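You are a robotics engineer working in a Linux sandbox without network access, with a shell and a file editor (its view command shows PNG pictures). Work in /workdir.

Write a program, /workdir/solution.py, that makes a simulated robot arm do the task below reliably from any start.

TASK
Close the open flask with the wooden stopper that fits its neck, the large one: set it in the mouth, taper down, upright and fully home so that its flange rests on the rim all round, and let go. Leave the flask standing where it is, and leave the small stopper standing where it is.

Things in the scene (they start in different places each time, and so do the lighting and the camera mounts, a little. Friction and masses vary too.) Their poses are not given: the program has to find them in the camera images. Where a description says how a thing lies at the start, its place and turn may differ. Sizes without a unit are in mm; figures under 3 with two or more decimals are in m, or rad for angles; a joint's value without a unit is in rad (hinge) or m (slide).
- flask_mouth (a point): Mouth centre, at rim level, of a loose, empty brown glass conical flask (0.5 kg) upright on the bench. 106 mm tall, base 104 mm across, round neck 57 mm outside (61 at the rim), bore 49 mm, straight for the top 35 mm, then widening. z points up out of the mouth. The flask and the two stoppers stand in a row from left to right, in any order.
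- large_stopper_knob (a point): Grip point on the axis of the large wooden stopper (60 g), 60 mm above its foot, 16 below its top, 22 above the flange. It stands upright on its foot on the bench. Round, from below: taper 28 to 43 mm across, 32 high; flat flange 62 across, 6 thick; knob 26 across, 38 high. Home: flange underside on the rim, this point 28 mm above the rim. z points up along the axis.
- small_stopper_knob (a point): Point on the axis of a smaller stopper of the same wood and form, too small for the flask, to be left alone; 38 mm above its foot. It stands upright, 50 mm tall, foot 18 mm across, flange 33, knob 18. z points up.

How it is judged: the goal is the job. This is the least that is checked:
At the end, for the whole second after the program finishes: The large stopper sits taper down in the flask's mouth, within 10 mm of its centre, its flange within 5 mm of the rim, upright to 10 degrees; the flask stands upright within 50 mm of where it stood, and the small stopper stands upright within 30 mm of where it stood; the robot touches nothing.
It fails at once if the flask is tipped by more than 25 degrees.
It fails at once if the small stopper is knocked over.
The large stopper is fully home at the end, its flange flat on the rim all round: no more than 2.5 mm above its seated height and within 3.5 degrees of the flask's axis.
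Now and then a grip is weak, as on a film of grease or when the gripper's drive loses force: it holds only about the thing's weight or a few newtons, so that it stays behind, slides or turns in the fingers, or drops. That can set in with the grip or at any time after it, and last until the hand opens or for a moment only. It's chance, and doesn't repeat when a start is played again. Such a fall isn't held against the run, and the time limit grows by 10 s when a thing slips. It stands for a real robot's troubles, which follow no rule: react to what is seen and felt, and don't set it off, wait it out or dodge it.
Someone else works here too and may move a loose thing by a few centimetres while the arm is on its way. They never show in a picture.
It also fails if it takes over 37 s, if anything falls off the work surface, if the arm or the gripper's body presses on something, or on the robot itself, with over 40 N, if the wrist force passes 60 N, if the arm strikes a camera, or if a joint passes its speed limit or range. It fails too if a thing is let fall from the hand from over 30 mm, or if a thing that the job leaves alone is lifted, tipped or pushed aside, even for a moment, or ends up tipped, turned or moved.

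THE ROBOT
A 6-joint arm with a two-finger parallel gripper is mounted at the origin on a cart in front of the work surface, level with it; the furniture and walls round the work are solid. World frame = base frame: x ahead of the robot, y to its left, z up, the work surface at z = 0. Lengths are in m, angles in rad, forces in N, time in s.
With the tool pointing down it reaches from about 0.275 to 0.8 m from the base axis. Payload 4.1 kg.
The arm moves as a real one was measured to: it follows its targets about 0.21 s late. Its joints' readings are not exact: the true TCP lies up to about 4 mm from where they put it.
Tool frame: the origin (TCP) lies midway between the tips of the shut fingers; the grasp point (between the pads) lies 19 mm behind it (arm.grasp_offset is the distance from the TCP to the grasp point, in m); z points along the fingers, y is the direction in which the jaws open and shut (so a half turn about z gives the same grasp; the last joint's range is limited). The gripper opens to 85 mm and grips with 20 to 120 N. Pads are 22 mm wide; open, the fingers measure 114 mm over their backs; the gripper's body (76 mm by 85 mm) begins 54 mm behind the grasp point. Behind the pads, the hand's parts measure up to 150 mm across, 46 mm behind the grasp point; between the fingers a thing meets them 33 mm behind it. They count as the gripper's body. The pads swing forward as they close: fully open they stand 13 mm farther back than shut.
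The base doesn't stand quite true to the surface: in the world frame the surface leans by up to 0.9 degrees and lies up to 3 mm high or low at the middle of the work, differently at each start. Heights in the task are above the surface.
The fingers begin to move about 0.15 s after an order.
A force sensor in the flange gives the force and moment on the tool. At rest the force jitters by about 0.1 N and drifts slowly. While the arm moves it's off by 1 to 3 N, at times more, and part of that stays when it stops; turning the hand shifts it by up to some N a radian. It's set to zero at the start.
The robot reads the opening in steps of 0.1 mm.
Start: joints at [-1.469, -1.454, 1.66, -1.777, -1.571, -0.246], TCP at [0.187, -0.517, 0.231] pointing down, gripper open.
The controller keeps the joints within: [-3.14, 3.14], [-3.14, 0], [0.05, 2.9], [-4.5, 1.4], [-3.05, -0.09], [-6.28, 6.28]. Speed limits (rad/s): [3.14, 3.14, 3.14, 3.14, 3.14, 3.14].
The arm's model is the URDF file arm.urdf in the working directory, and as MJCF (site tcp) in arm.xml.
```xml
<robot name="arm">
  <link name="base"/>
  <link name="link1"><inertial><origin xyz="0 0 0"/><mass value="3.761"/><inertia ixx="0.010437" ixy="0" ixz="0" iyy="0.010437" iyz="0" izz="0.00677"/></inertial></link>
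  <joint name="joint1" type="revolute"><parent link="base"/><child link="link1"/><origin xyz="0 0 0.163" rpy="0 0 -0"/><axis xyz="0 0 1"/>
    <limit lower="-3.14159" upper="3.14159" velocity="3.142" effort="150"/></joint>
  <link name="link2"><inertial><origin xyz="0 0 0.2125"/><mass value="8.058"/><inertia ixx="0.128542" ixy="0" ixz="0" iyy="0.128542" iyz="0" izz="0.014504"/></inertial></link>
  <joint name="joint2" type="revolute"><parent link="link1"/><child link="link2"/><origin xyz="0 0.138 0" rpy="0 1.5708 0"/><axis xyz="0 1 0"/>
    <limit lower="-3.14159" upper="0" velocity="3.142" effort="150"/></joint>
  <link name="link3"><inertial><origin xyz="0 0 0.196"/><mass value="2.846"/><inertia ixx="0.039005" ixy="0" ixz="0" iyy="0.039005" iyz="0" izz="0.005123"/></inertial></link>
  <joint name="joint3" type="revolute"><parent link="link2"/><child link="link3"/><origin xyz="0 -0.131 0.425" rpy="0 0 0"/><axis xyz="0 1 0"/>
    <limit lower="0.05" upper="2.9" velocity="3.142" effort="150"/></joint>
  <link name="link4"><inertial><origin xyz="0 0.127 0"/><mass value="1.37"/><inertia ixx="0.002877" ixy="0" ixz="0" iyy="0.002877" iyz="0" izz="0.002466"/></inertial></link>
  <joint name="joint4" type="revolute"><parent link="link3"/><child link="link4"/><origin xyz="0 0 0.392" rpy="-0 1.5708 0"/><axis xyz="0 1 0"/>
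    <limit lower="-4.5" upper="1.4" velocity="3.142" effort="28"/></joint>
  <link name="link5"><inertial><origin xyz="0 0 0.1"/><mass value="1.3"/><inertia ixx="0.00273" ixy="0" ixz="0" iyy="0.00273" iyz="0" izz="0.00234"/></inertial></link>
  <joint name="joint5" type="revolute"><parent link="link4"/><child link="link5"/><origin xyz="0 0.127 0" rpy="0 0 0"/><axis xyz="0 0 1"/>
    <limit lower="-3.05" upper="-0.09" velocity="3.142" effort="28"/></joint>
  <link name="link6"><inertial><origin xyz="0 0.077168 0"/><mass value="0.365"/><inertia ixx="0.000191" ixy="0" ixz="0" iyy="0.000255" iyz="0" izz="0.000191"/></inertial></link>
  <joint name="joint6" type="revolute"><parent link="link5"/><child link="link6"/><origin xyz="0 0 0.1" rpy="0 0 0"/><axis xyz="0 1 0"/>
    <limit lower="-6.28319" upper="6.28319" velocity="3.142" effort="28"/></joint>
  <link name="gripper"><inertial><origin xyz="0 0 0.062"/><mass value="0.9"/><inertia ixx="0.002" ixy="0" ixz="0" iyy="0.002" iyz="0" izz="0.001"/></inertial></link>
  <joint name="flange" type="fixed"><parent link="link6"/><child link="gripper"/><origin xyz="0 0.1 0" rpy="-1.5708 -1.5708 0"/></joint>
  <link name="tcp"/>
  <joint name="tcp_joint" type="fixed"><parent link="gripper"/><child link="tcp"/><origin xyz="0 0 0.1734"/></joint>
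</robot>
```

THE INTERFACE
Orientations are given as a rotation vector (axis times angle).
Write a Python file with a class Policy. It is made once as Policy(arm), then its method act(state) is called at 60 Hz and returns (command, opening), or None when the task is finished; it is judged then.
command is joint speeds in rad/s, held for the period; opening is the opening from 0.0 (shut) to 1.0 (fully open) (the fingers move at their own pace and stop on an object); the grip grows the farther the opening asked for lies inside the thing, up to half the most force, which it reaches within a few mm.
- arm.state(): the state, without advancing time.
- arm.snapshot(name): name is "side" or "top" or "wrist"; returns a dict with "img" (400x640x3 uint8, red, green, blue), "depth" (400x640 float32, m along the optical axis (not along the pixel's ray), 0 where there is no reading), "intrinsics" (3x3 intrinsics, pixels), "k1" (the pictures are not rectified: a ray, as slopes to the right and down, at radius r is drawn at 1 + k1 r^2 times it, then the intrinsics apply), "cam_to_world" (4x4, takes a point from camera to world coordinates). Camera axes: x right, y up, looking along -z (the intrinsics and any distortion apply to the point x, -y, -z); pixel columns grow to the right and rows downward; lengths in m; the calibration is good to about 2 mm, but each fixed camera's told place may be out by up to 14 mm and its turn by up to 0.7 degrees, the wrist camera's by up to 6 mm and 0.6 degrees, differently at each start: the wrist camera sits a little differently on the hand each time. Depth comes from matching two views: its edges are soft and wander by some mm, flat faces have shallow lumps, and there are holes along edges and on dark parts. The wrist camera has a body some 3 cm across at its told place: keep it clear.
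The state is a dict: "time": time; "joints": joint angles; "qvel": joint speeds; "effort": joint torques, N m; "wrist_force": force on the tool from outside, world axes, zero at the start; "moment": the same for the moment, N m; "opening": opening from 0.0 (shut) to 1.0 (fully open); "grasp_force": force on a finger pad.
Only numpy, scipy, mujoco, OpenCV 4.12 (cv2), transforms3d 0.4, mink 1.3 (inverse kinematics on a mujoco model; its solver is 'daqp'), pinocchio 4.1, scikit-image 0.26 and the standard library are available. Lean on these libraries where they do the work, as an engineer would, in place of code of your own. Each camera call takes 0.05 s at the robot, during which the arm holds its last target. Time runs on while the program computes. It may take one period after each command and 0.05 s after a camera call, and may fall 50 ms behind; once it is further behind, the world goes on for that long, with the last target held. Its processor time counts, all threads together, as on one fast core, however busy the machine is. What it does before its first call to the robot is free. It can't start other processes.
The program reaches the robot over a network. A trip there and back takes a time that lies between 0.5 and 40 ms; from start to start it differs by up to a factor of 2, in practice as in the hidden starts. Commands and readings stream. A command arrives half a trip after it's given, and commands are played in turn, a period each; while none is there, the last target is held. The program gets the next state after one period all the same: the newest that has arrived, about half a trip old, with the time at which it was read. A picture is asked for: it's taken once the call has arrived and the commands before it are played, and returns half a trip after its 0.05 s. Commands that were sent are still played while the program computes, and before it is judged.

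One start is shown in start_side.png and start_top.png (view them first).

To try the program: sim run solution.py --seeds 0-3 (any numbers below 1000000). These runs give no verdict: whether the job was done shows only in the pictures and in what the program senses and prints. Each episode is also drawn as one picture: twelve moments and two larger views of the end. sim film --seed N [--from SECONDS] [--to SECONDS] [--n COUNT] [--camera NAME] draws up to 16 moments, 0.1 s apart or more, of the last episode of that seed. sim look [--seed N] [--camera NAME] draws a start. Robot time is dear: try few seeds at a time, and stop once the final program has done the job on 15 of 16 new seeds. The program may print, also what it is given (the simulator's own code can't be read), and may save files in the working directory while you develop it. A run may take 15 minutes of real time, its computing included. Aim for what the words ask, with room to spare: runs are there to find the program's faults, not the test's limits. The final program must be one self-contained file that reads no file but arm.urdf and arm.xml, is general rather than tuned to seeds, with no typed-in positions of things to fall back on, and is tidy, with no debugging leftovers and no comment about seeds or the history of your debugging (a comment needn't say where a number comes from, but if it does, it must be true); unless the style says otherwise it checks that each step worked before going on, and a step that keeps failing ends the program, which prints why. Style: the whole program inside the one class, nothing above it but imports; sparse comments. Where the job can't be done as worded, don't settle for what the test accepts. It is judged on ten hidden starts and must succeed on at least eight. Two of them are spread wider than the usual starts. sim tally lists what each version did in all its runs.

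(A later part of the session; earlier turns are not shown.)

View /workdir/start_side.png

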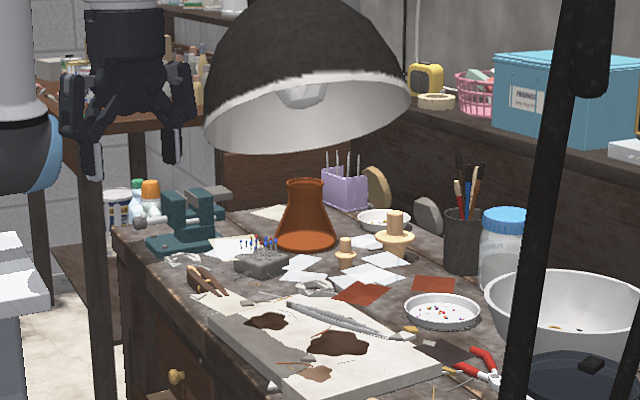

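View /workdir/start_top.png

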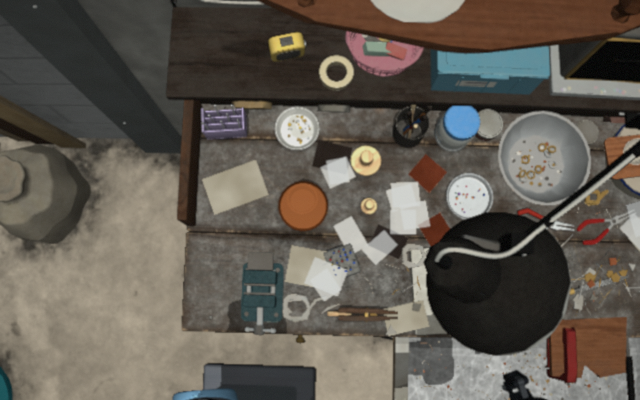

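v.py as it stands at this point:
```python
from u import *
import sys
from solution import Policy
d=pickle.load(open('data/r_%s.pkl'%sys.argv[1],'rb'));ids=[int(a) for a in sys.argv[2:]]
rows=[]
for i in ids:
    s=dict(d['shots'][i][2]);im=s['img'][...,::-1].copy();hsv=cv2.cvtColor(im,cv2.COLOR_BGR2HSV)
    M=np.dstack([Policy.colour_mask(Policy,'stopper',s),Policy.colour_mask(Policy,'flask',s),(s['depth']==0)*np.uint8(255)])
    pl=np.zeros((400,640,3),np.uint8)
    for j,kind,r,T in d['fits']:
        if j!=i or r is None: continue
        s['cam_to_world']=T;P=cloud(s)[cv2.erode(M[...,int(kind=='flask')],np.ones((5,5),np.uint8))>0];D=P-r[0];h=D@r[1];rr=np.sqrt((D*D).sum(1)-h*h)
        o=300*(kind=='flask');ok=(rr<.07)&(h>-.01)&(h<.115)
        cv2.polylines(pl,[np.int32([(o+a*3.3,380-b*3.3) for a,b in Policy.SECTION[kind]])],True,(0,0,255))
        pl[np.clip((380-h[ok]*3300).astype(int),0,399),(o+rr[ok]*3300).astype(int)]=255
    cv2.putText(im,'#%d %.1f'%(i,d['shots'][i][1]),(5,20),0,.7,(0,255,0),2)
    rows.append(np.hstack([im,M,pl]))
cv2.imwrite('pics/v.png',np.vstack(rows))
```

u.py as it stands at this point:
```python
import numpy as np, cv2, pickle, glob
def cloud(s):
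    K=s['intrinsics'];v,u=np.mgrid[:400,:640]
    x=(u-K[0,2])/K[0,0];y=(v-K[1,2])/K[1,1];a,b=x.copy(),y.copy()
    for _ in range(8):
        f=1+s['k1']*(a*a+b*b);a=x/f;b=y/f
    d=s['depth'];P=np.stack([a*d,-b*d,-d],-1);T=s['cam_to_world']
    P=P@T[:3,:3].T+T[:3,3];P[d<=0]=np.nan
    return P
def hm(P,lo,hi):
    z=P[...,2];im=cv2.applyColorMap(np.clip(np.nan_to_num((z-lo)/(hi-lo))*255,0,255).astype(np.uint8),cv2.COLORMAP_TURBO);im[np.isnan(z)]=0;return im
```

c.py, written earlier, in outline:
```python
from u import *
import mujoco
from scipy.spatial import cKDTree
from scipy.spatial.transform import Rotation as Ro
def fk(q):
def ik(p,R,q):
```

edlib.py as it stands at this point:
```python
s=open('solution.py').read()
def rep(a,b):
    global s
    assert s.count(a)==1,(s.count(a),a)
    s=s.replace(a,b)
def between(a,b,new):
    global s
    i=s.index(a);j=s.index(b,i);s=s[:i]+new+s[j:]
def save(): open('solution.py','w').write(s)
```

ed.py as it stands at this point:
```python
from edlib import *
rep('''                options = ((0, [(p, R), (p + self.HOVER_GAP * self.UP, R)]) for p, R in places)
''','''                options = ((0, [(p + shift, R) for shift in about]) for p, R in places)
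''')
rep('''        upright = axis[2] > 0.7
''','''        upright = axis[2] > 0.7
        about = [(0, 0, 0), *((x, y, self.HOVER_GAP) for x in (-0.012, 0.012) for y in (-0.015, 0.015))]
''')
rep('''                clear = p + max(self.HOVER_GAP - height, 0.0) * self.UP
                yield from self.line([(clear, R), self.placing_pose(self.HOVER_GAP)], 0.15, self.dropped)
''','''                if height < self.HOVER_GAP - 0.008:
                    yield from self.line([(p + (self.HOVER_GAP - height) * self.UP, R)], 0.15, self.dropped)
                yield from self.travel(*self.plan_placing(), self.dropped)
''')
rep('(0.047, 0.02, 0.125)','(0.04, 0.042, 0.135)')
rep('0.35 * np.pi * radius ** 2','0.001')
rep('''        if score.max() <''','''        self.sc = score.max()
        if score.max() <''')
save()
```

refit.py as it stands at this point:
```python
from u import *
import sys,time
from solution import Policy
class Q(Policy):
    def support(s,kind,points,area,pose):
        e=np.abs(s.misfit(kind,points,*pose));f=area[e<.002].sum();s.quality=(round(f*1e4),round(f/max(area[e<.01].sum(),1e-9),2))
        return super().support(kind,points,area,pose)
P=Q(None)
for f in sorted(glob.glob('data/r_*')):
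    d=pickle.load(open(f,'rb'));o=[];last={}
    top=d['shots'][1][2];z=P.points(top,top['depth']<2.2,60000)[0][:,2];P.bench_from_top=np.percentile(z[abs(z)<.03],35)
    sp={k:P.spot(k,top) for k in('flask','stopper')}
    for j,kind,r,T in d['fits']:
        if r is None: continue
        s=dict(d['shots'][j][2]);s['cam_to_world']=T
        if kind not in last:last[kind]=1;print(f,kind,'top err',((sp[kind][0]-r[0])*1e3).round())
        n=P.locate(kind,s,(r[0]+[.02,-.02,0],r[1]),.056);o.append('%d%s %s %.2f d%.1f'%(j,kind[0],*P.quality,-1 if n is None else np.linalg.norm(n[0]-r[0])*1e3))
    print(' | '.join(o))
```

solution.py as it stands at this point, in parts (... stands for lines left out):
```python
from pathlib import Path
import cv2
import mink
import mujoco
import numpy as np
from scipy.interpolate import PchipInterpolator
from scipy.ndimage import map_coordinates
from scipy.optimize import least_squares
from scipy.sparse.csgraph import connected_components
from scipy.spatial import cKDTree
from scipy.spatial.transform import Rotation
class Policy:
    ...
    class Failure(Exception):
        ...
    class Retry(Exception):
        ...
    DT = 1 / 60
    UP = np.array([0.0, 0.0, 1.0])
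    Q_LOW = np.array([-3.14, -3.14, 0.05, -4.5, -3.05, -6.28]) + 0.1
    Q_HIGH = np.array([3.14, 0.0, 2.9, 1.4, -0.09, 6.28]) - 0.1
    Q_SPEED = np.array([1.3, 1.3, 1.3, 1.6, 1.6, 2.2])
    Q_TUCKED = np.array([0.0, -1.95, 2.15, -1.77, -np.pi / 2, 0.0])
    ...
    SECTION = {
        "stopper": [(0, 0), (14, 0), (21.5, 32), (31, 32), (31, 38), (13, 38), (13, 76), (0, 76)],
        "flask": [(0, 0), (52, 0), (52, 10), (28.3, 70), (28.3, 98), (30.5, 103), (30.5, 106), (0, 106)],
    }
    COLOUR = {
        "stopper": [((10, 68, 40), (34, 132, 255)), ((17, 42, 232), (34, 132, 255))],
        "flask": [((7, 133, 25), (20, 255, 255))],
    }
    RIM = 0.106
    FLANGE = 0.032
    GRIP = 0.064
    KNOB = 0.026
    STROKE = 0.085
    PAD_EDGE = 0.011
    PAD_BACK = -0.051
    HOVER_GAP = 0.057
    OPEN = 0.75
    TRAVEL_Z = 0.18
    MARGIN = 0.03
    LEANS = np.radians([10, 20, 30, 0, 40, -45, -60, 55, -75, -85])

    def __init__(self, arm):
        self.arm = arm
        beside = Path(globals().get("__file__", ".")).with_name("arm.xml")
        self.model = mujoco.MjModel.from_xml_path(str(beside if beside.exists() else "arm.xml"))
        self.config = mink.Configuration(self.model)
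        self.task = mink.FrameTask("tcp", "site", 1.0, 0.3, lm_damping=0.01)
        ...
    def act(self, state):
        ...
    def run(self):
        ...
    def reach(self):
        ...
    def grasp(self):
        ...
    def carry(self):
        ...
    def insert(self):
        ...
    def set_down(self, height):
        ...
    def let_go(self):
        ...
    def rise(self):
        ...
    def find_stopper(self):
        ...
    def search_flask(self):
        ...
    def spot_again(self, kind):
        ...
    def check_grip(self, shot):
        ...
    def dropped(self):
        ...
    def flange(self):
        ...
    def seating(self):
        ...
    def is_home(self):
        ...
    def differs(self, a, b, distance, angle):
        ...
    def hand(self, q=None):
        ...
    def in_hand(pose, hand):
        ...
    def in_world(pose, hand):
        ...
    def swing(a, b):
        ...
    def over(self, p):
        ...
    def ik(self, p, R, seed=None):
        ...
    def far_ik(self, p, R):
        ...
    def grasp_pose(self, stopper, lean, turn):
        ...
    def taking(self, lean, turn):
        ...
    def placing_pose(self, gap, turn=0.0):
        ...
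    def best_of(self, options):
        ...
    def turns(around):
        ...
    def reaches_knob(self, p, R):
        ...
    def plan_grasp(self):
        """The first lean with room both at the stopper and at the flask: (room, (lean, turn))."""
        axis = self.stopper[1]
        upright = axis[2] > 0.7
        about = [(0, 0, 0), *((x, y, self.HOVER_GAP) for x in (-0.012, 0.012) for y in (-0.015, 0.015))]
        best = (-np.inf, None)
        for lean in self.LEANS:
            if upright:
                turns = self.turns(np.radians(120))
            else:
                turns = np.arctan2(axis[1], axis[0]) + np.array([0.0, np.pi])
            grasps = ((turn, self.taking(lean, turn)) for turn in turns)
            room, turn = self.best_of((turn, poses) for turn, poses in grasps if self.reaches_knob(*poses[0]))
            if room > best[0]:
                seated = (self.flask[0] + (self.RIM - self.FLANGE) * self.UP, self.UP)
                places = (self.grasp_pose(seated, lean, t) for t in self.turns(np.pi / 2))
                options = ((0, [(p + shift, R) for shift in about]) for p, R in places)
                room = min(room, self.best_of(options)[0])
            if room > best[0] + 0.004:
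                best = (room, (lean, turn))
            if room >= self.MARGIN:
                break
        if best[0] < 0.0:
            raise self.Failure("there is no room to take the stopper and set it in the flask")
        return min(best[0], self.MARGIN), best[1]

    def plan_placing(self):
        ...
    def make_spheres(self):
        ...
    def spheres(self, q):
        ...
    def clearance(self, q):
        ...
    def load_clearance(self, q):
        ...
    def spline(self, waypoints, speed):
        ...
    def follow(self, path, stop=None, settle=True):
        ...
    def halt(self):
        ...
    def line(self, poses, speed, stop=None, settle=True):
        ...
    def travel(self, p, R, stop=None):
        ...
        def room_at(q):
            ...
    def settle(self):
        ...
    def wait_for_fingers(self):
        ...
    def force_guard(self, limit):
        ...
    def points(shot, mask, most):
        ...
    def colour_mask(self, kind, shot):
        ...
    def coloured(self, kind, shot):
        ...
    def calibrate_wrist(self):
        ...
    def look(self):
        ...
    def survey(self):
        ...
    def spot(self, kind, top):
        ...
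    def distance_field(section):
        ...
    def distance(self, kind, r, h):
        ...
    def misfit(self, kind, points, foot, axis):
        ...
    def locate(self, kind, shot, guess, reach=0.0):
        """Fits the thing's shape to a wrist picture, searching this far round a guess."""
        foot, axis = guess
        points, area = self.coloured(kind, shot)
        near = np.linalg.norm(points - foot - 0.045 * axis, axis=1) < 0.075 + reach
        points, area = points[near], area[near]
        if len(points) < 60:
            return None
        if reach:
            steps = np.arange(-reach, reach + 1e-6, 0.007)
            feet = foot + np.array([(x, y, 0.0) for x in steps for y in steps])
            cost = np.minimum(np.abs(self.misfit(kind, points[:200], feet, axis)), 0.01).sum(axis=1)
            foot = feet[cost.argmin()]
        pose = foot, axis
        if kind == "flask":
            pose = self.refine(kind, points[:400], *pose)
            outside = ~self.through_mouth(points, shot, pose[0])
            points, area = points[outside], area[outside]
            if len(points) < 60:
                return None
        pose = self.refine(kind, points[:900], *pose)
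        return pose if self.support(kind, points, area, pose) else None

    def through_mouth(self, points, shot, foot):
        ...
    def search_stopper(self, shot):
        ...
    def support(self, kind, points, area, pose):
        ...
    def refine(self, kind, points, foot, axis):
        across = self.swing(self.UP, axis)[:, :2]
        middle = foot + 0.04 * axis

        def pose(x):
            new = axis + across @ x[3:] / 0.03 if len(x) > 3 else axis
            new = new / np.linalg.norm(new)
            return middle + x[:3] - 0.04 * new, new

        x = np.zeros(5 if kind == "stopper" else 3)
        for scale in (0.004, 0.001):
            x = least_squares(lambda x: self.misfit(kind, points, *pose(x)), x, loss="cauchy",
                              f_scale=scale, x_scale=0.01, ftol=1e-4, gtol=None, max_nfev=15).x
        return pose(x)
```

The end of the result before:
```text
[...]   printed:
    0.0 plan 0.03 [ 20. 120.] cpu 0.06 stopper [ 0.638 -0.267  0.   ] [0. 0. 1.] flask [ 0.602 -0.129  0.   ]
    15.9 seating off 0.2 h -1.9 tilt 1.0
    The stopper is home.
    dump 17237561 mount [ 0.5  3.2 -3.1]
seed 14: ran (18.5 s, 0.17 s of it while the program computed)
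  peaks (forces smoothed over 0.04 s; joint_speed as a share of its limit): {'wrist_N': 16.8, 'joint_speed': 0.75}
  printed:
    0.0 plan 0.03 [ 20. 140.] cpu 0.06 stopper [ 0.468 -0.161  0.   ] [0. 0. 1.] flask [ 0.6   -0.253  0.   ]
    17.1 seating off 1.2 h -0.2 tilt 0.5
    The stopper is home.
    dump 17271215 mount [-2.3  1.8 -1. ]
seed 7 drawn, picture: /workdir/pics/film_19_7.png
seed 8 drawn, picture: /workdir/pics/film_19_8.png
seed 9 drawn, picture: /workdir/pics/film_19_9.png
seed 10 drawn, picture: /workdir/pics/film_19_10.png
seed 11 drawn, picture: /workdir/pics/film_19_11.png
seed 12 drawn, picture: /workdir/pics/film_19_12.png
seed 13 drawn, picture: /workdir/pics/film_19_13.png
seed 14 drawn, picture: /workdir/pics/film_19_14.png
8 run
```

```bash
cd /workdir; python3 v.py 17196540 9; mv pics/v.png pics/v1.png; python3 v.py 17236823 3; mv pics/v.png pics/v2.png;  python3 v.py 17271215 11 12; python3 -c "
import cv2,numpy as np
cv2.imwrite('pics/v.png',np.vstack([cv2.imread('pics/%s.png'%n) for n in ('v1','v2','v')]))"
cat > lg.py <<'E'
from u import *
import sys
from c import fk
d=pickle.load(open('data/r_%s.pkl'%sys.argv[1],'rb'));a,b,k=float(sys.argv[2]),float(sys.argv[3]),int(sys.argv[4])
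L=d['log'];np.set_printoptions(suppress=True,linewidth=200)
for j,kind,r,T in d['fits']:
    if a<d['shots'][j][1]<b:print(j,round(d['shots'][j][1],2),kind,r and ((r[0]*1e3).round(1),r[1].round(3)))
for l in L[(L[:,0]>a)&(L[:,0]<b)][::k]:print(l[0].round(2),(fk(l[1:7])[0]*1e3).round(1),(fk(l[7:13])[0]*1e3).round(1),l[13:].round(2))
E
python3 lg.py 17271215 9 16 6
```

View /workdir/pics/v.png

```text
9 10.04 stopper (array([ 609.3, -268.6,  128.7]), array([-0.001,  0.002,  1.   ]))
9 10.04 flask (array([ 609.6, -268. ,   -1.9]), array([0., 0., 1.]))
10 10.9 stopper (array([ 609.2, -267.8,  112.1]), array([ 0.002, -0.003,  1.   ]))
10 10.9 flask (array([ 609.6, -268. ,   -1.7]), array([0., 0., 1.]))
11 12.28 stopper (array([ 610.4, -268.9,   78.3]), array([-0.002,  0.009,  1.   ]))
11 12.28 flask (array([ 609.5, -267.8,   -1.6]), array([0., 0., 1.]))
12 13.0 stopper (array([ 610.8, -269.3,   78.5]), array([-0.006,  0.01 ,  1.   ]))
12 13.0 flask (array([ 609.7, -267.9,   -1.3]), array([0., 0., 1.]))
13 13.38 stopper (array([ 611. , -269.2,   78.7]), array([-0.008,  0.007,  1.   ]))
13 13.38 flask (array([ 609.8, -268. ,   -1.2]), array([0., 0., 1.]))
14 14.15 stopper (array([ 611.2, -269.2,   78.7]), array([-0.009,  0.009,  1.   ]))
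14 14.15 flask (array([ 609.8, -267.9,   -1.3]), array([0., 0., 1.]))
15 14.61 stopper (array([ 611.3, -269.4,   78.7]), array([-0.012,  0.01 ,  1.   ]))
15 14.61 flask (array([ 609.8, -267.9,   -1.3]), array([0., 0., 1.]))
16 15.41 stopper (array([ 610.5, -268.8,   72.6]), array([0.002, 0.001, 1.   ]))
16 15.41 flask (array([ 609.8, -267.9,   -1.4]), array([0., 0., 1.]))
9.01 [ 482.1 -182.7  176.5] [ 528.6 -214.3  182. ] [-0.4   1.69 -1.14  0.29 58.82  0.  ]
9.11 [ 496.5 -192.5  179.1] [ 552.9 -230.8  182. ] [-1.22  2.3  -2.86  0.29 58.82  0.  ]
9.21 [ 516.4 -206.   181.3] [ 576.9 -247.1  180.3] [-0.18  1.61 -1.27  0.29 58.82  0.  ]
9.31 [ 538.8 -221.2  182.3] [ 598.9 -262.   177. ] [-1.12  2.58 -0.63  0.29 58.83  0.  ]
9.41 [ 562.1 -237.   181.6] [ 611.6 -270.6  174.3] [ 0.14  0.89 -1.23  0.29 58.85  0.  ]
9.51 [ 583.7 -251.7  179.3] [ 614.4 -272.5  173.7] [ 1.69  1.35 -0.47  0.29 58.87  0.  ]
9.61 [ 599.3 -262.4  176.6] [ 614.4 -272.5  173.7] [ 0.39  1.12 -1.37  0.29 58.88  0.  ]
9.71 [ 607.8 -268.1  174.8] [ 614.4 -272.5  173.7] [ 1.18  1.11 -1.11  0.29 58.89  0.  ]
9.81 [ 611.6 -270.7  174.1] [ 614.4 -272.5  173.7] [ 0.58  1.2  -1.32  0.29 58.89  0.  ]
9.91 [ 613.3 -271.8  173.7] [ 614.4 -272.5  173.7] [-0.1   1.26 -1.58  0.29 58.89  0.  ]
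10.01 [ 613.9 -272.2  173.6] [ 614.4 -272.5  173.7] [ 0.06  1.47 -1.47  0.29 58.89  0.  ]
10.2 [ 614.3 -272.4  173.6] [ 614.4 -272.5  172.6] [ 0.23  1.6  -1.22  0.29 58.89  0.  ]
10.3 [ 614.3 -272.4  173.5] [ 614.5 -272.2  165.3] [ 0.28  1.22 -0.86  0.29 58.89  0.  ]
10.4 [ 614.4 -272.4  172.3] [ 614.5 -271.9  158. ] [ 0.17  0.81 -0.23  0.29 58.89  0.  ]
10.5 [ 614.5 -272.3  167.7] [ 614.4 -271.9  156.9] [ 0.28  0.88 -0.62  0.29 58.89  0.  ]
10.6 [ 614.4 -272.1  162.3] [ 614.4 -271.9  156.9] [ 0.81  0.57 -0.72  0.29 58.9   0.  ]
10.7 [ 614.4 -271.9  159.1] [ 614.4 -271.9  156.9] [ 0.71  1.05 -0.99  0.29 58.9   0.  ]
10.8 [ 614.4 -271.9  157.7] [ 614.4 -271.9  156.9] [ 0.73  1.21 -0.96  0.29 58.9   0.  ]
10.9 [ 614.4 -271.9  157.2] [ 614.4 -271.9  156.9] [ 0.38  1.72 -0.5   0.29 58.9   0.  ]
11.1 [ 614.4 -271.8  156.8] [ 614.4 -271.9  156.5] [ 0.33  1.19 -0.89  0.29 58.9   0.  ]
11.2 [ 614.4 -271.9  156.8] [ 614.5 -271.9  154. ] [ 0.48  1.21 -0.77  0.29 58.9   0.  ]
11.3 [ 614.4 -271.9  156.3] [ 614.5 -271.9  148.9] [ 1.09  0.81 -0.12  0.29 58.9   0.  ]
11.4 [ 614.5 -271.9  154.6] [ 614.5 -271.9  143. ] [ 0.71  1.28 -0.03  0.29 58.9   0.  ]
11.5 [ 614.5 -271.9  150.9] [ 614.6 -271.9  137.1] [ 0.1   1.12 -0.54  0.29 58.9   0.  ]
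11.6 [ 614.5 -271.9  145.9] [ 614.6 -271.9  131.2] [ 1.15  1.56 -0.44  0.29 58.9   0.  ]
11.7 [ 614.5 -271.9  140.5] [ 614.6 -271.9  125.6] [ 1.09  1.45 -0.71  0.29 58.9   0.  ]
11.8 [ 614.6 -271.9  134.7] [ 614.7 -271.9  122.2] [ 0.78  1.1  -0.48  0.29 58.9   0.  ]
11.9 [ 614.6 -271.9  129.2] [ 614.7 -271.9  121.3] [ 0.71  1.4  -1.15  0.29 58.9   0.  ]
12.0 [ 614.6 -271.9  125.1] [ 614.7 -271.9  121.2] [ 0.46  1.06 -0.61  0.29 58.9   0.  ]
12.1 [ 614.8 -272.1  123.3] [ 614.7 -271.9  121.2] [-0.46  1.97  7.06  0.29 59.83  0.  ]
12.2 [ 615.2 -272.3  123.2] [ 614.7 -271.9  121.2] [-0.58  2.22 11.03  0.29 60.28  0.  ]
12.4 [ 615.4 -272.5  123.1] [ 614.7 -271.9  121.2] [-1.34  2.53 13.55  0.29 60.52  0.  ]
12.5 [ 615.4 -272.5  123.1] [ 614.7 -271.9  121.2] [-1.14  2.52 13.85  0.29 60.57  0.  ]
12.6 [ 615.4 -272.5  123.1] [ 614.7 -271.9  120.9] [-1.19  2.51 14.24  0.29 60.57  0.  ]
12.7 [ 615.4 -272.5  123.1] [ 614.7 -271.9  120.4] [-1.34  2.71 14.52  0.29 60.66  0.  ]
12.8 [ 615.5 -272.5  123. ] [ 615.4 -272.5  123.1] [-1.62  3.27 16.29  0.29 60.84  0.  ]
12.9 [ 615.5 -272.6  123.1] [ 615.4 -272.5  123.1] [-0.91  2.17 13.02  0.29 60.6   0.  ]
13.0 [ 615.6 -272.6  123.3] [ 615.4 -272.5  123.1] [ 0.86  0.76  6.41  0.29 59.76  0.  ]
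13.19 [ 615.6 -272.6  123.4] [ 615.6 -272.6  123.4] [ 0.85  0.71  2.81  0.29 59.33  0.  ]
13.29 [ 615.6 -272.7  123.4] [ 615.6 -272.6  123.4] [ 1.04  1.08  2.38  0.29 59.23  0.  ]
13.48 [ 615.6 -272.7  123.5] [ 615.6 -272.6  123.4] [ 0.3   1.29  0.78  0.29 59.16  0.  ]
13.58 [ 615.6 -272.7  123.5] [ 615.6 -272.6  123.3] [ 0.26  1.37  1.32  0.29 59.15  0.  ]
13.68 [ 615.6 -272.7  123.5] [ 615.5 -272.6  123.1] [ 0.3   1.43  0.86  0.29 59.15  0.  ]
13.78 [ 615.6 -272.7  123.5] [ 615.5 -272.6  122.5] [ 0.12  1.62  1.99  0.29 59.16  0.  ]
13.88 [ 615.7 -272.7  123.4] [ 615.5 -272.6  122.3] [-0.23  1.56  3.42  0.29 59.18  0.  ]
13.98 [ 615.8 -272.8  123.3] [ 615.7 -272.7  123.4] [-0.28  2.23  6.08  0.29 59.64  0.  ]
14.08 [ 615.8 -272.8  123.4] [ 615.7 -272.7  123.4] [ 0.69  1.41  3.45  0.29 59.62  0.  ]
14.28 [ 615.7 -272.8  123.5] [ 615.7 -272.7  123.4] [ 0.8   1.7   0.83  0.29 59.14  0.  ]
14.38 [ 615.7 -272.8  123.5] [ 615.7 -272.8  123.5] [ 0.78  1.39  0.58  0.29 59.11  0.  ]
14.48 [ 615.7 -272.8  123.5] [ 615.7 -272.8  123.5] [ 0.86  1.34  0.5   0.29 59.1   0.  ]
14.58 [ 615.7 -272.8  123.5] [ 615.7 -272.8  123.5] [ 0.69  1.23 -0.1   0.29 59.08  0.  ]
14.78 [ 615.7 -272.8  123.5] [ 615.7 -272.8  123.5] [ 0.51  1.44 -0.11  0.29 59.08  0.  ]
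14.88 [ 615.7 -272.8  123.5] [ 615.7 -272.8  123.4] [ 0.64  1.27  0.11  0.29 59.08  0.  ]
14.98 [ 615.7 -272.8  123.5] [ 615.7 -272.7  123. ] [ 0.34  1.54  0.46  0.29 59.08  0.  ]
15.08 [ 615.7 -272.8  123.5] [ 615.6 -272.7  122.3] [ 0.36  1.59  1.18  0.29 59.09  0.  ]
15.18 [ 615.8 -272.8  123.4] [ 615.7 -272.8  123.1] [ 0.3   1.62  3.89  0.29 59.27  0.  ]
15.28 [ 615.9 -272.9  123.4] [ 615.8 -272.8  123.4] [ 0.18  1.66  5.62  0.29 59.69  0.  ]
15.38 [ 615.9 -272.9  123.4] [ 615.8 -272.8  123.4] [ 1.08  0.67  2.56  0.29 59.47  0.  ]
15.58 [ 615.8 -272.9  123.5] [ 615.8 -272.8  123.4] [ 0.86  1.06  0.92  0.29 59.16  0.75]
15.68 [ 615.8 -272.9  123.5] [ 615.8 -272.8  123.4] [ 0.97  1.02  0.05  0.29 59.12  0.75]
15.78 [ 615.8 -272.8  123.4] [ 615.8 -272.8  123.4] [0.54 0.85 0.15 0.4  0.   0.75]
15.88 [ 615.8 -272.8  123.4] [ 615.8 -272.8  123.4] [0.6  1.38 0.02 0.57 0.   0.75]
15.98 [ 615.8 -272.8  123.4] [ 615.8 -272.8  123.4] [0.55 1.23 0.08 0.74 0.   0.75]
```

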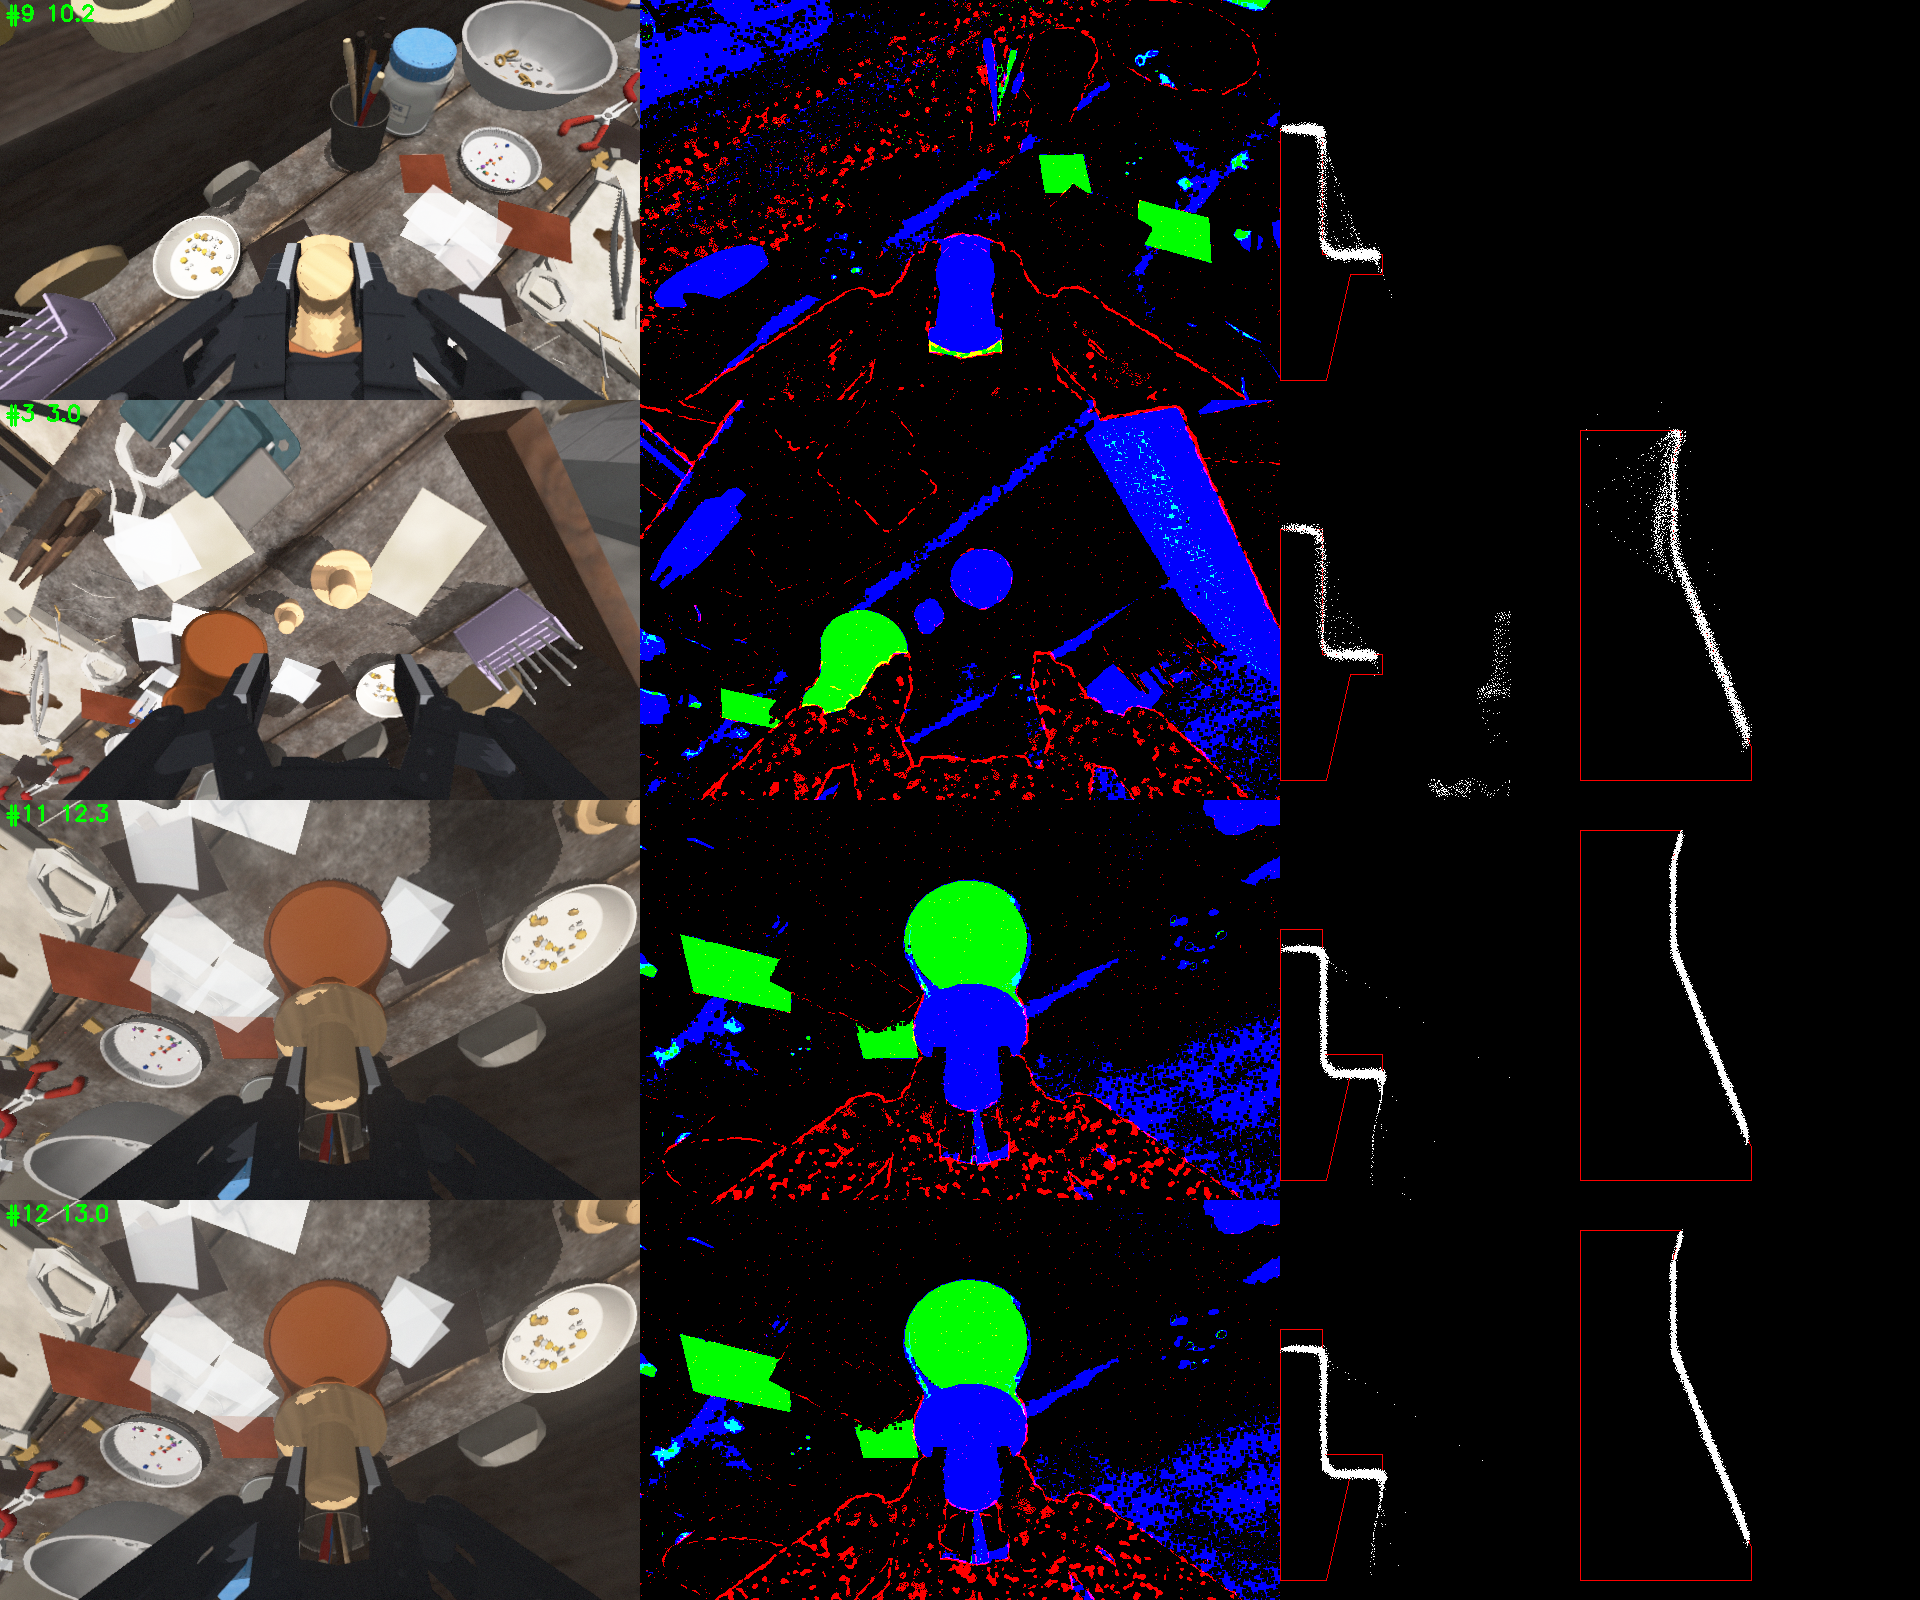

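```bash
cd /workdir; cat > ed.py <<'E'
from edlib import *
rep('''    LEANS = np.radians([10, 20, 30, 0, 40, -45, -60, 55, -75, -85])
''','''    # The hand leans towards its camera, which then sees past the stopper to the flask.
    LEANS_UPRIGHT = np.radians([10, 20, 30, 40, 0])
    LEANS_LYING = np.radians([30, 40, 50, 60, 70, 80])
''')
rep("for lean in self.LEANS:","for lean in self.LEANS_UPRIGHT if upright else self.LEANS_LYING:")
between('''        x = np.zeros(5 if''','''        return pose(x)''','''        def solve(x, scale):
            return least_squares(lambda x: self.misfit(kind, points, *pose(x)), x, loss="cauchy",
                                 f_scale=scale, x_scale=0.01, ftol=1e-4, gtol=None, max_nfev=15).x

        x = solve(np.zeros(5 if kind == "stopper" else 3), 0.003)
        # The flange's two faces are easily taken for each other: scan along the axis.
        rough_foot, rough_axis = pose(x)
        shifts = np.outer(np.linspace(-0.009, 0.009, 13), rough_axis)
        cost = np.minimum(np.abs(self.misfit(kind, points, rough_foot + shifts, rough_axis)), 0.003)
        x[:3] += shifts[cost.sum(axis=1).argmin()]
''')
rep("        return pose(x)\n","        return pose(solve(x, 0.001))\n")
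rep('''        x = solve(np.zeros(5 if kind == "stopper" else 3), 0.003)
''','''        if kind == "flask":
            return pose(solve(solve(np.zeros(3), 0.003), 0.001))
        x = solve(np.zeros(5), 0.003)
''')
save()
E
python3 ed.py; python3 refit.py | grep '|' | tr '|' '\n' | awk '{d=substr($4,2); if ($3<0.97|| d>1.6|| d<0) print}' | tr '\n' '|'
cat > pl.py <<'E'
from u import *
from solution import Policy
from scipy.spatial.transform import Rotation as Ro
import time,sys
d=pickle.load(open('data/r_17196540.pkl','rb'))
class A:
    grasp_offset=.019
    def snapshot(s,n):return [x[2] for x in d['shots'] if x[0]==n][0]
P=Policy(A());q0=d['log'][0,1:7];P.q=q0.copy();P.calibrate_wrist();P.survey()
def fol(path,stop=None,settle=True):
    P.rooms.append(min(min(P.clearance(q),P.load_clearance(q)) for q in path(np.linspace(0,path.x[-1],40))));P.T+=path.x[-1];P.q=path(path.x[-1]);yield
P.follow=fol
rng=np.random.default_rng(1)
for lying in (0,62,115):
  for k in range(40 if lying==0 else 14):
    while 1:
        a,b=[np.r_[rng.uniform(.47,.68),rng.uniform(-.39,.04),0] for _ in 'ab']
        if np.linalg.norm(a-b)>.11:break
    ax=Ro.from_euler('yz',[lying,rng.uniform(0,360)],degrees=True).apply([0,0,1.])
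    P.q=q0.copy() if not lying else P.Q_TUCKED+[-.3,0,0,0,0,-2.];P.held=None;P.flask=(b,P.UP);P.stopper=(a+[0,0,.029]-.035*ax if lying else a,ax);P.rooms=[];P.T=0;t=time.process_time()
    try:
        room,g=P.plan_grasp();t=time.process_time()-t;ps=P.taking(*g);list(P.travel(*ps[2]));list(P.line([ps[1],ps[0]],.25))
        P.held=P.in_hand(P.stopper,ps[0]);h=P.held;P.held=None;list(P.line([(ps[0][0]+[0,0,.131],ps[0][1])],.25));P.held=h;list(P.travel(*P.plan_placing()))
        print(lying,a[:2].round(2),b[:2].round(2),round(room,3),np.degrees(g).round(),np.round(P.rooms,3),'T %.1f cpu %.2f'%(P.T,t))
    except P.Failure as e:print(lying,a[:2].round(2),b[:2].round(2),ax.round(1),'FAIL',e,np.round(P.rooms,3))
E
echo; python3 pl.py
```

```text
 13f 42 1.00 d1.7 | 5s 20 0.99 d3.6 | 4f 28 0.95 d0.0 | 8s 19 1.00 d5.9 | 9s 19 1.00 d6.0 | 10s 19 1.00 d5.9 | 11s 19 1.00 d6.0 | 12s 19 1.00 d6.0 | 13s 19 1.00 d6.2 | 14s 20 1.00 d6.0 | 15s 19 1.00 d6.1 |
0 [ 0.59 -0.38] [ 0.63 -0.16] 0.024 [ 40. 120.] [0.024 0.024 0.013 0.022] T 3.6 cpu 0.44
0 [ 0.55 -0.3 ] [ 0.53 -0.07] 0.03 [ 20. 100.] [0.031 0.03  0.03  0.029] T 3.4 cpu 0.08
0 [0.57 0.03] [ 0.67 -0.08] 0.029 [ 30. 280.] [0.03  0.029 0.029 0.029] T 3.5 cpu 0.51
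0 [ 0.53 -0.32] [ 0.67 -0.17] 0.029 [ 40. 120.] [0.03  0.04  0.028 0.028] T 3.6 cpu 0.49
0 [ 0.48 -0.16] [ 0.57 -0.36] 0.03 [ 40. -20.] [0.027 0.033 0.034 0.029] T 3.7 cpu 0.35
0 [ 0.65 -0.14] [ 0.52 -0.03] 0.03 [ 10. 140.] [0.03  0.039 0.033 0.029] T 3.4 cpu 0.04
0 [ 0.51 -0.35] [ 0.65 -0.02] 0.03 [40. 80.] [0.03  0.047 0.025 0.025] T 4.0 cpu 0.43
0 [ 0.57 -0.27] [ 0.47 -0.11] 0.03 [ 20. 120.] [0.031 0.046 0.046 0.029] T 3.2 cpu 0.09
0 [ 0.65 -0.27] [ 0.52 -0.12] 0.03 [ 30. 140.] [0.03  0.036 0.03  0.029] T 3.5 cpu 0.17
0 [ 0.67 -0.33] [ 0.57 -0.01] 0.011 [ 40. 140.] [0.029 0.011 0.007 0.007] T 4.1 cpu 0.41
0 [ 0.59 -0.38] [0.61 0.01] 0.02 [ 40. 100.] [0.03  0.02  0.019 0.029] T 4.1 cpu 0.44
0 [ 0.66 -0.11] [ 0.52 -0.06] 0.03 [ 10. 140.] [0.03  0.033 0.027 0.028] T 3.3 cpu 0.03
0 [ 0.55 -0.39] [ 0.53 -0.21] 0.016 [40. 60.] [0.03  0.016 0.016 0.029] T 3.5 cpu 0.37
0 [ 0.6  -0.23] [ 0.62 -0.11] 0.03 [ 10. 120.] [0.03  0.045 0.045 0.029] T 3.1 cpu 0.03
0 [ 0.65 -0.12] [ 0.64 -0.24] 0.03 [ 20. 120.] [0.03  0.029 0.021 0.023] T 3.3 cpu 0.27
0 [0.51 0.04] [ 0.52 -0.28] 0.024 [ 20. 260.] [0.029 0.024 0.024 0.027] T 3.7 cpu 0.38
0 [ 0.52 -0.06] [ 0.62 -0.33] 0.022 [20. 40.] [0.03  0.03  0.03  0.027] T 3.9 cpu 0.69
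0 [ 0.65 -0.08] [ 0.55 -0.2 ] 0.03 [ 10. 140.] [0.03  0.034 0.034 0.029] T 3.4 cpu 0.03
0 [ 0.54 -0.14] [ 0.67 -0.06] 0.029 [ 20. 100.] [0.03  0.037 0.037 0.028] T 3.3 cpu 0.30
0 [ 0.5  -0.17] [ 0.63 -0.26] 0.03 [20. 80.] [0.031 0.04  0.04  0.028] T 3.2 cpu 0.15
0 [ 0.58 -0.33] [ 0.67 -0.22] 0.016 [ 40. 120.] [0.03  0.042 0.043 0.026] T 3.4 cpu 0.61
0 [ 0.55 -0.29] [ 0.65 -0.22] 0.03 [ 20. 140.] [0.03  0.035 0.035 0.029] T 3.1 cpu 0.25
0 [ 0.6  -0.09] [ 0.58 -0.26] 0.03 [ 10. 120.] [0.03  0.07  0.068 0.029] T 3.4 cpu 0.04
0 [ 0.67 -0.3 ] [ 0.68 -0.06] 0.03 [ 40. 140.] [0.03  0.033 0.012 0.012] T 3.9 cpu 0.56
0 [ 0.47 -0.18] [ 0.67 -0.27] 0.009 [ 20. 140.] [0.031 0.033 0.033 0.026] T 3.3 cpu 0.60
0 [ 0.56 -0.3 ] [ 0.66 -0.38] [0. 0. 1.] FAIL there is no room to take the stopper and set it in the flask []
0 [ 0.68 -0.28] [ 0.65 -0.13] 0.023 [ 40. 160.] [0.03  0.023 0.014 0.014] T 3.5 cpu 0.49
0 [ 0.6  -0.23] [ 0.63 -0.38] 0.013 [ 40. 120.] [0.03  0.05  0.054 0.017] T 3.4 cpu 0.49
0 [ 0.55 -0.18] [ 0.5  -0.29] 0.03 [ 10. 120.] [0.031 0.05  0.05  0.029] T 3.0 cpu 0.02
0 [ 0.62 -0.13] [ 0.53 -0.05] 0.03 [ 10. 120.] [0.03  0.049 0.045 0.029] T 3.2 cpu 0.02
0 [0.49 0.02] [ 0.58 -0.06] 0.03 [ 10. 220.] [0.028 0.034 0.034 0.029] T 3.0 cpu 0.06
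0 [ 0.6  -0.38] [ 0.51 -0.1 ] 0.023 [ 40. 100.] [0.03  0.023 0.022 0.029] T 3.8 cpu 0.43
0 [0.5  0.02] [ 0.5  -0.17] 0.03 [ 10. 240.] [0.029 0.031 0.031 0.029] T 3.2 cpu 0.06
0 [ 0.62 -0.27] [ 0.5  -0.37] 0.013 [ 40. 120.] [0.03  0.053 0.04  0.021] T 3.5 cpu 0.45
0 [ 0.51 -0.16] [0.56 0.02] 0.03 [ 10. 120.] [0.031 0.045 0.045 0.029] T 3.1 cpu 0.02
0 [ 0.64 -0.1 ] [0.65 0.01] 0.03 [ 10. 120.] [0.03  0.036 0.032 0.029] T 3.3 cpu 0.07
0 [ 0.63 -0.11] [ 0.6  -0.38] 0.03 [ 40. 140.] [0.029 0.037 0.037 0.029] T 4.1 cpu 0.22
0 [ 0.49 -0.3 ] [ 0.56 -0.19] 0.03 [ 10. 100.] [0.031 0.038 0.031 0.029] T 2.9 cpu 0.03
0 [0.49 0.02] [ 0.63 -0.24] 0.022 [ 10. 220.] [0.028 0.033 0.033 0.029] T 3.6 cpu 0.52
0 [0.49 0.01] [ 0.6  -0.34] 0.014 [ 20. 100.] [0.03  0.013 0.014 0.026] T 4.1 cpu 0.51
62 [ 0.57 -0.35] [ 0.6  -0.12] [0.9 0.2 0.5] FAIL there is no room to take the stopper and set it in the flask []
62 [ 0.62 -0.32] [ 0.48 -0.36] [ 0.9 -0.2  0.5] FAIL there is no room to take the stopper and set it in the flask []
62 [ 0.48 -0.32] [ 0.53 -0.15] [-0.8 -0.3  0.5] FAIL there is no room to take the stopper and set it in the flask []
62 [ 0.57 -0.21] [0.59 0.03] 0.03 [ 30. 345.] [0.085 0.063 0.067 0.029] T 2.8 cpu 0.02
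62 [ 0.65 -0.37] [ 0.55 -0.15] [-0.6 -0.6  0.5] FAIL there is no room to take the stopper and set it in the flask []
62 [ 0.52 -0.22] [ 0.67 -0.11] 0.03 [50. 31.] [0.034 0.034 0.048 0.029] T 2.5 cpu 0.26
62 [ 0.68 -0.39] [ 0.55 -0.36] [-0.6 -0.7  0.5] FAIL there is no room to take the stopper and set it in the flask []
62 [ 0.59 -0.04] [ 0.53 -0.27] 0.03 [ 40. 117.] [0.046 0.045 0.045 0.029] T 2.7 cpu 0.04
62 [ 0.63 -0.34] [ 0.64 -0.03] [0.4 0.8 0.5] FAIL there is no room to take the stopper and set it in the flask []
62 [ 0.6  -0.31] [ 0.52 -0.18] [-0.9 -0.1  0.5] FAIL there is no room to take the stopper and set it in the flask []
62 [ 0.57 -0.16] [ 0.51 -0.06] 0.03 [ 70. 280.] [0.053 0.04  0.04  0.024] T 3.8 cpu 0.18
62 [ 0.66 -0.17] [ 0.53 -0.32] 0.03 [ 30. 355.] [0.085 0.053 0.05  0.029] T 2.5 cpu 0.02
62 [ 0.55 -0.12] [ 0.57 -0.37] 0.029 [ 50. 120.] [0.029 0.029 0.044 0.029] T 2.6 cpu 0.16
62 [ 0.48 -0.03] [0.64 0.01] [-0.5 -0.8  0.5] FAIL there is no room to take the stopper and set it in the flask []
115 [ 0.55 -0.1 ] [ 0.51 -0.24] [-0.9 -0.2 -0.4] FAIL there is no room to take the stopper and set it in the flask []
115 [ 0.56 -0.34] [ 0.67 -0.09] [ 0.5 -0.8 -0.4] FAIL there is no room to take the stopper and set it in the flask []
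115 [ 0.52 -0.35] [ 0.57 -0.12] 0.014 [ 70. 318.] [0.014 0.013 0.009 0.009] T 3.2 cpu 0.09
115 [ 0.68 -0.22] [ 0.53 -0.04] 0.019 [ 80. 348.] [0.083 0.043 0.043 0.016] T 3.1 cpu 0.22
115 [ 0.53 -0.27] [0.67 0.02] [-0.5 -0.7 -0.4] FAIL there is no room to take the stopper and set it in the flask []
115 [ 0.53 -0.08] [ 0.52 -0.25] [-0.9 -0.2 -0.4] FAIL there is no room to take the stopper and set it in the flask []
115 [ 0.55 -0.24] [ 0.67 -0.32] [-0.7 -0.6 -0.4] FAIL there is no room to take the stopper and set it in the flask []
115 [ 0.48 -0.35] [0.51 0.04] [-0.1 -0.9 -0.4] FAIL there is no room to take the stopper and set it in the flask []
115 [ 0.65 -0.37] [ 0.61 -0.2 ] 0.03 [ 70. 330.] [0.041 0.035 0.01  0.011] T 2.9 cpu 0.11
115 [ 0.55 -0.16] [ 0.5  -0.27] [-0.8  0.4 -0.4] FAIL there is no room to take the stopper and set it in the flask []
115 [ 0.65 -0.31] [ 0.49 -0.22] [ 0.6  0.7 -0.4] FAIL there is no room to take the stopper and set it in the flask []
115 [ 0.59 -0.21] [ 0.66 -0.02] 0.013 [ 70. 260.] [0.028 0.009 0.013 0.028] T 5.3 cpu 0.31
115 [ 0.54 -0.23] [0.59 0.01] [ 0.9  0.  -0.4] FAIL there is no room to take the stopper and set it in the flask []
115 [ 0.5  -0.08] [ 0.55 -0.27] [ 0.9 -0.2 -0.4] FAIL there is no room to take the stopper and set it in the flask []
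```

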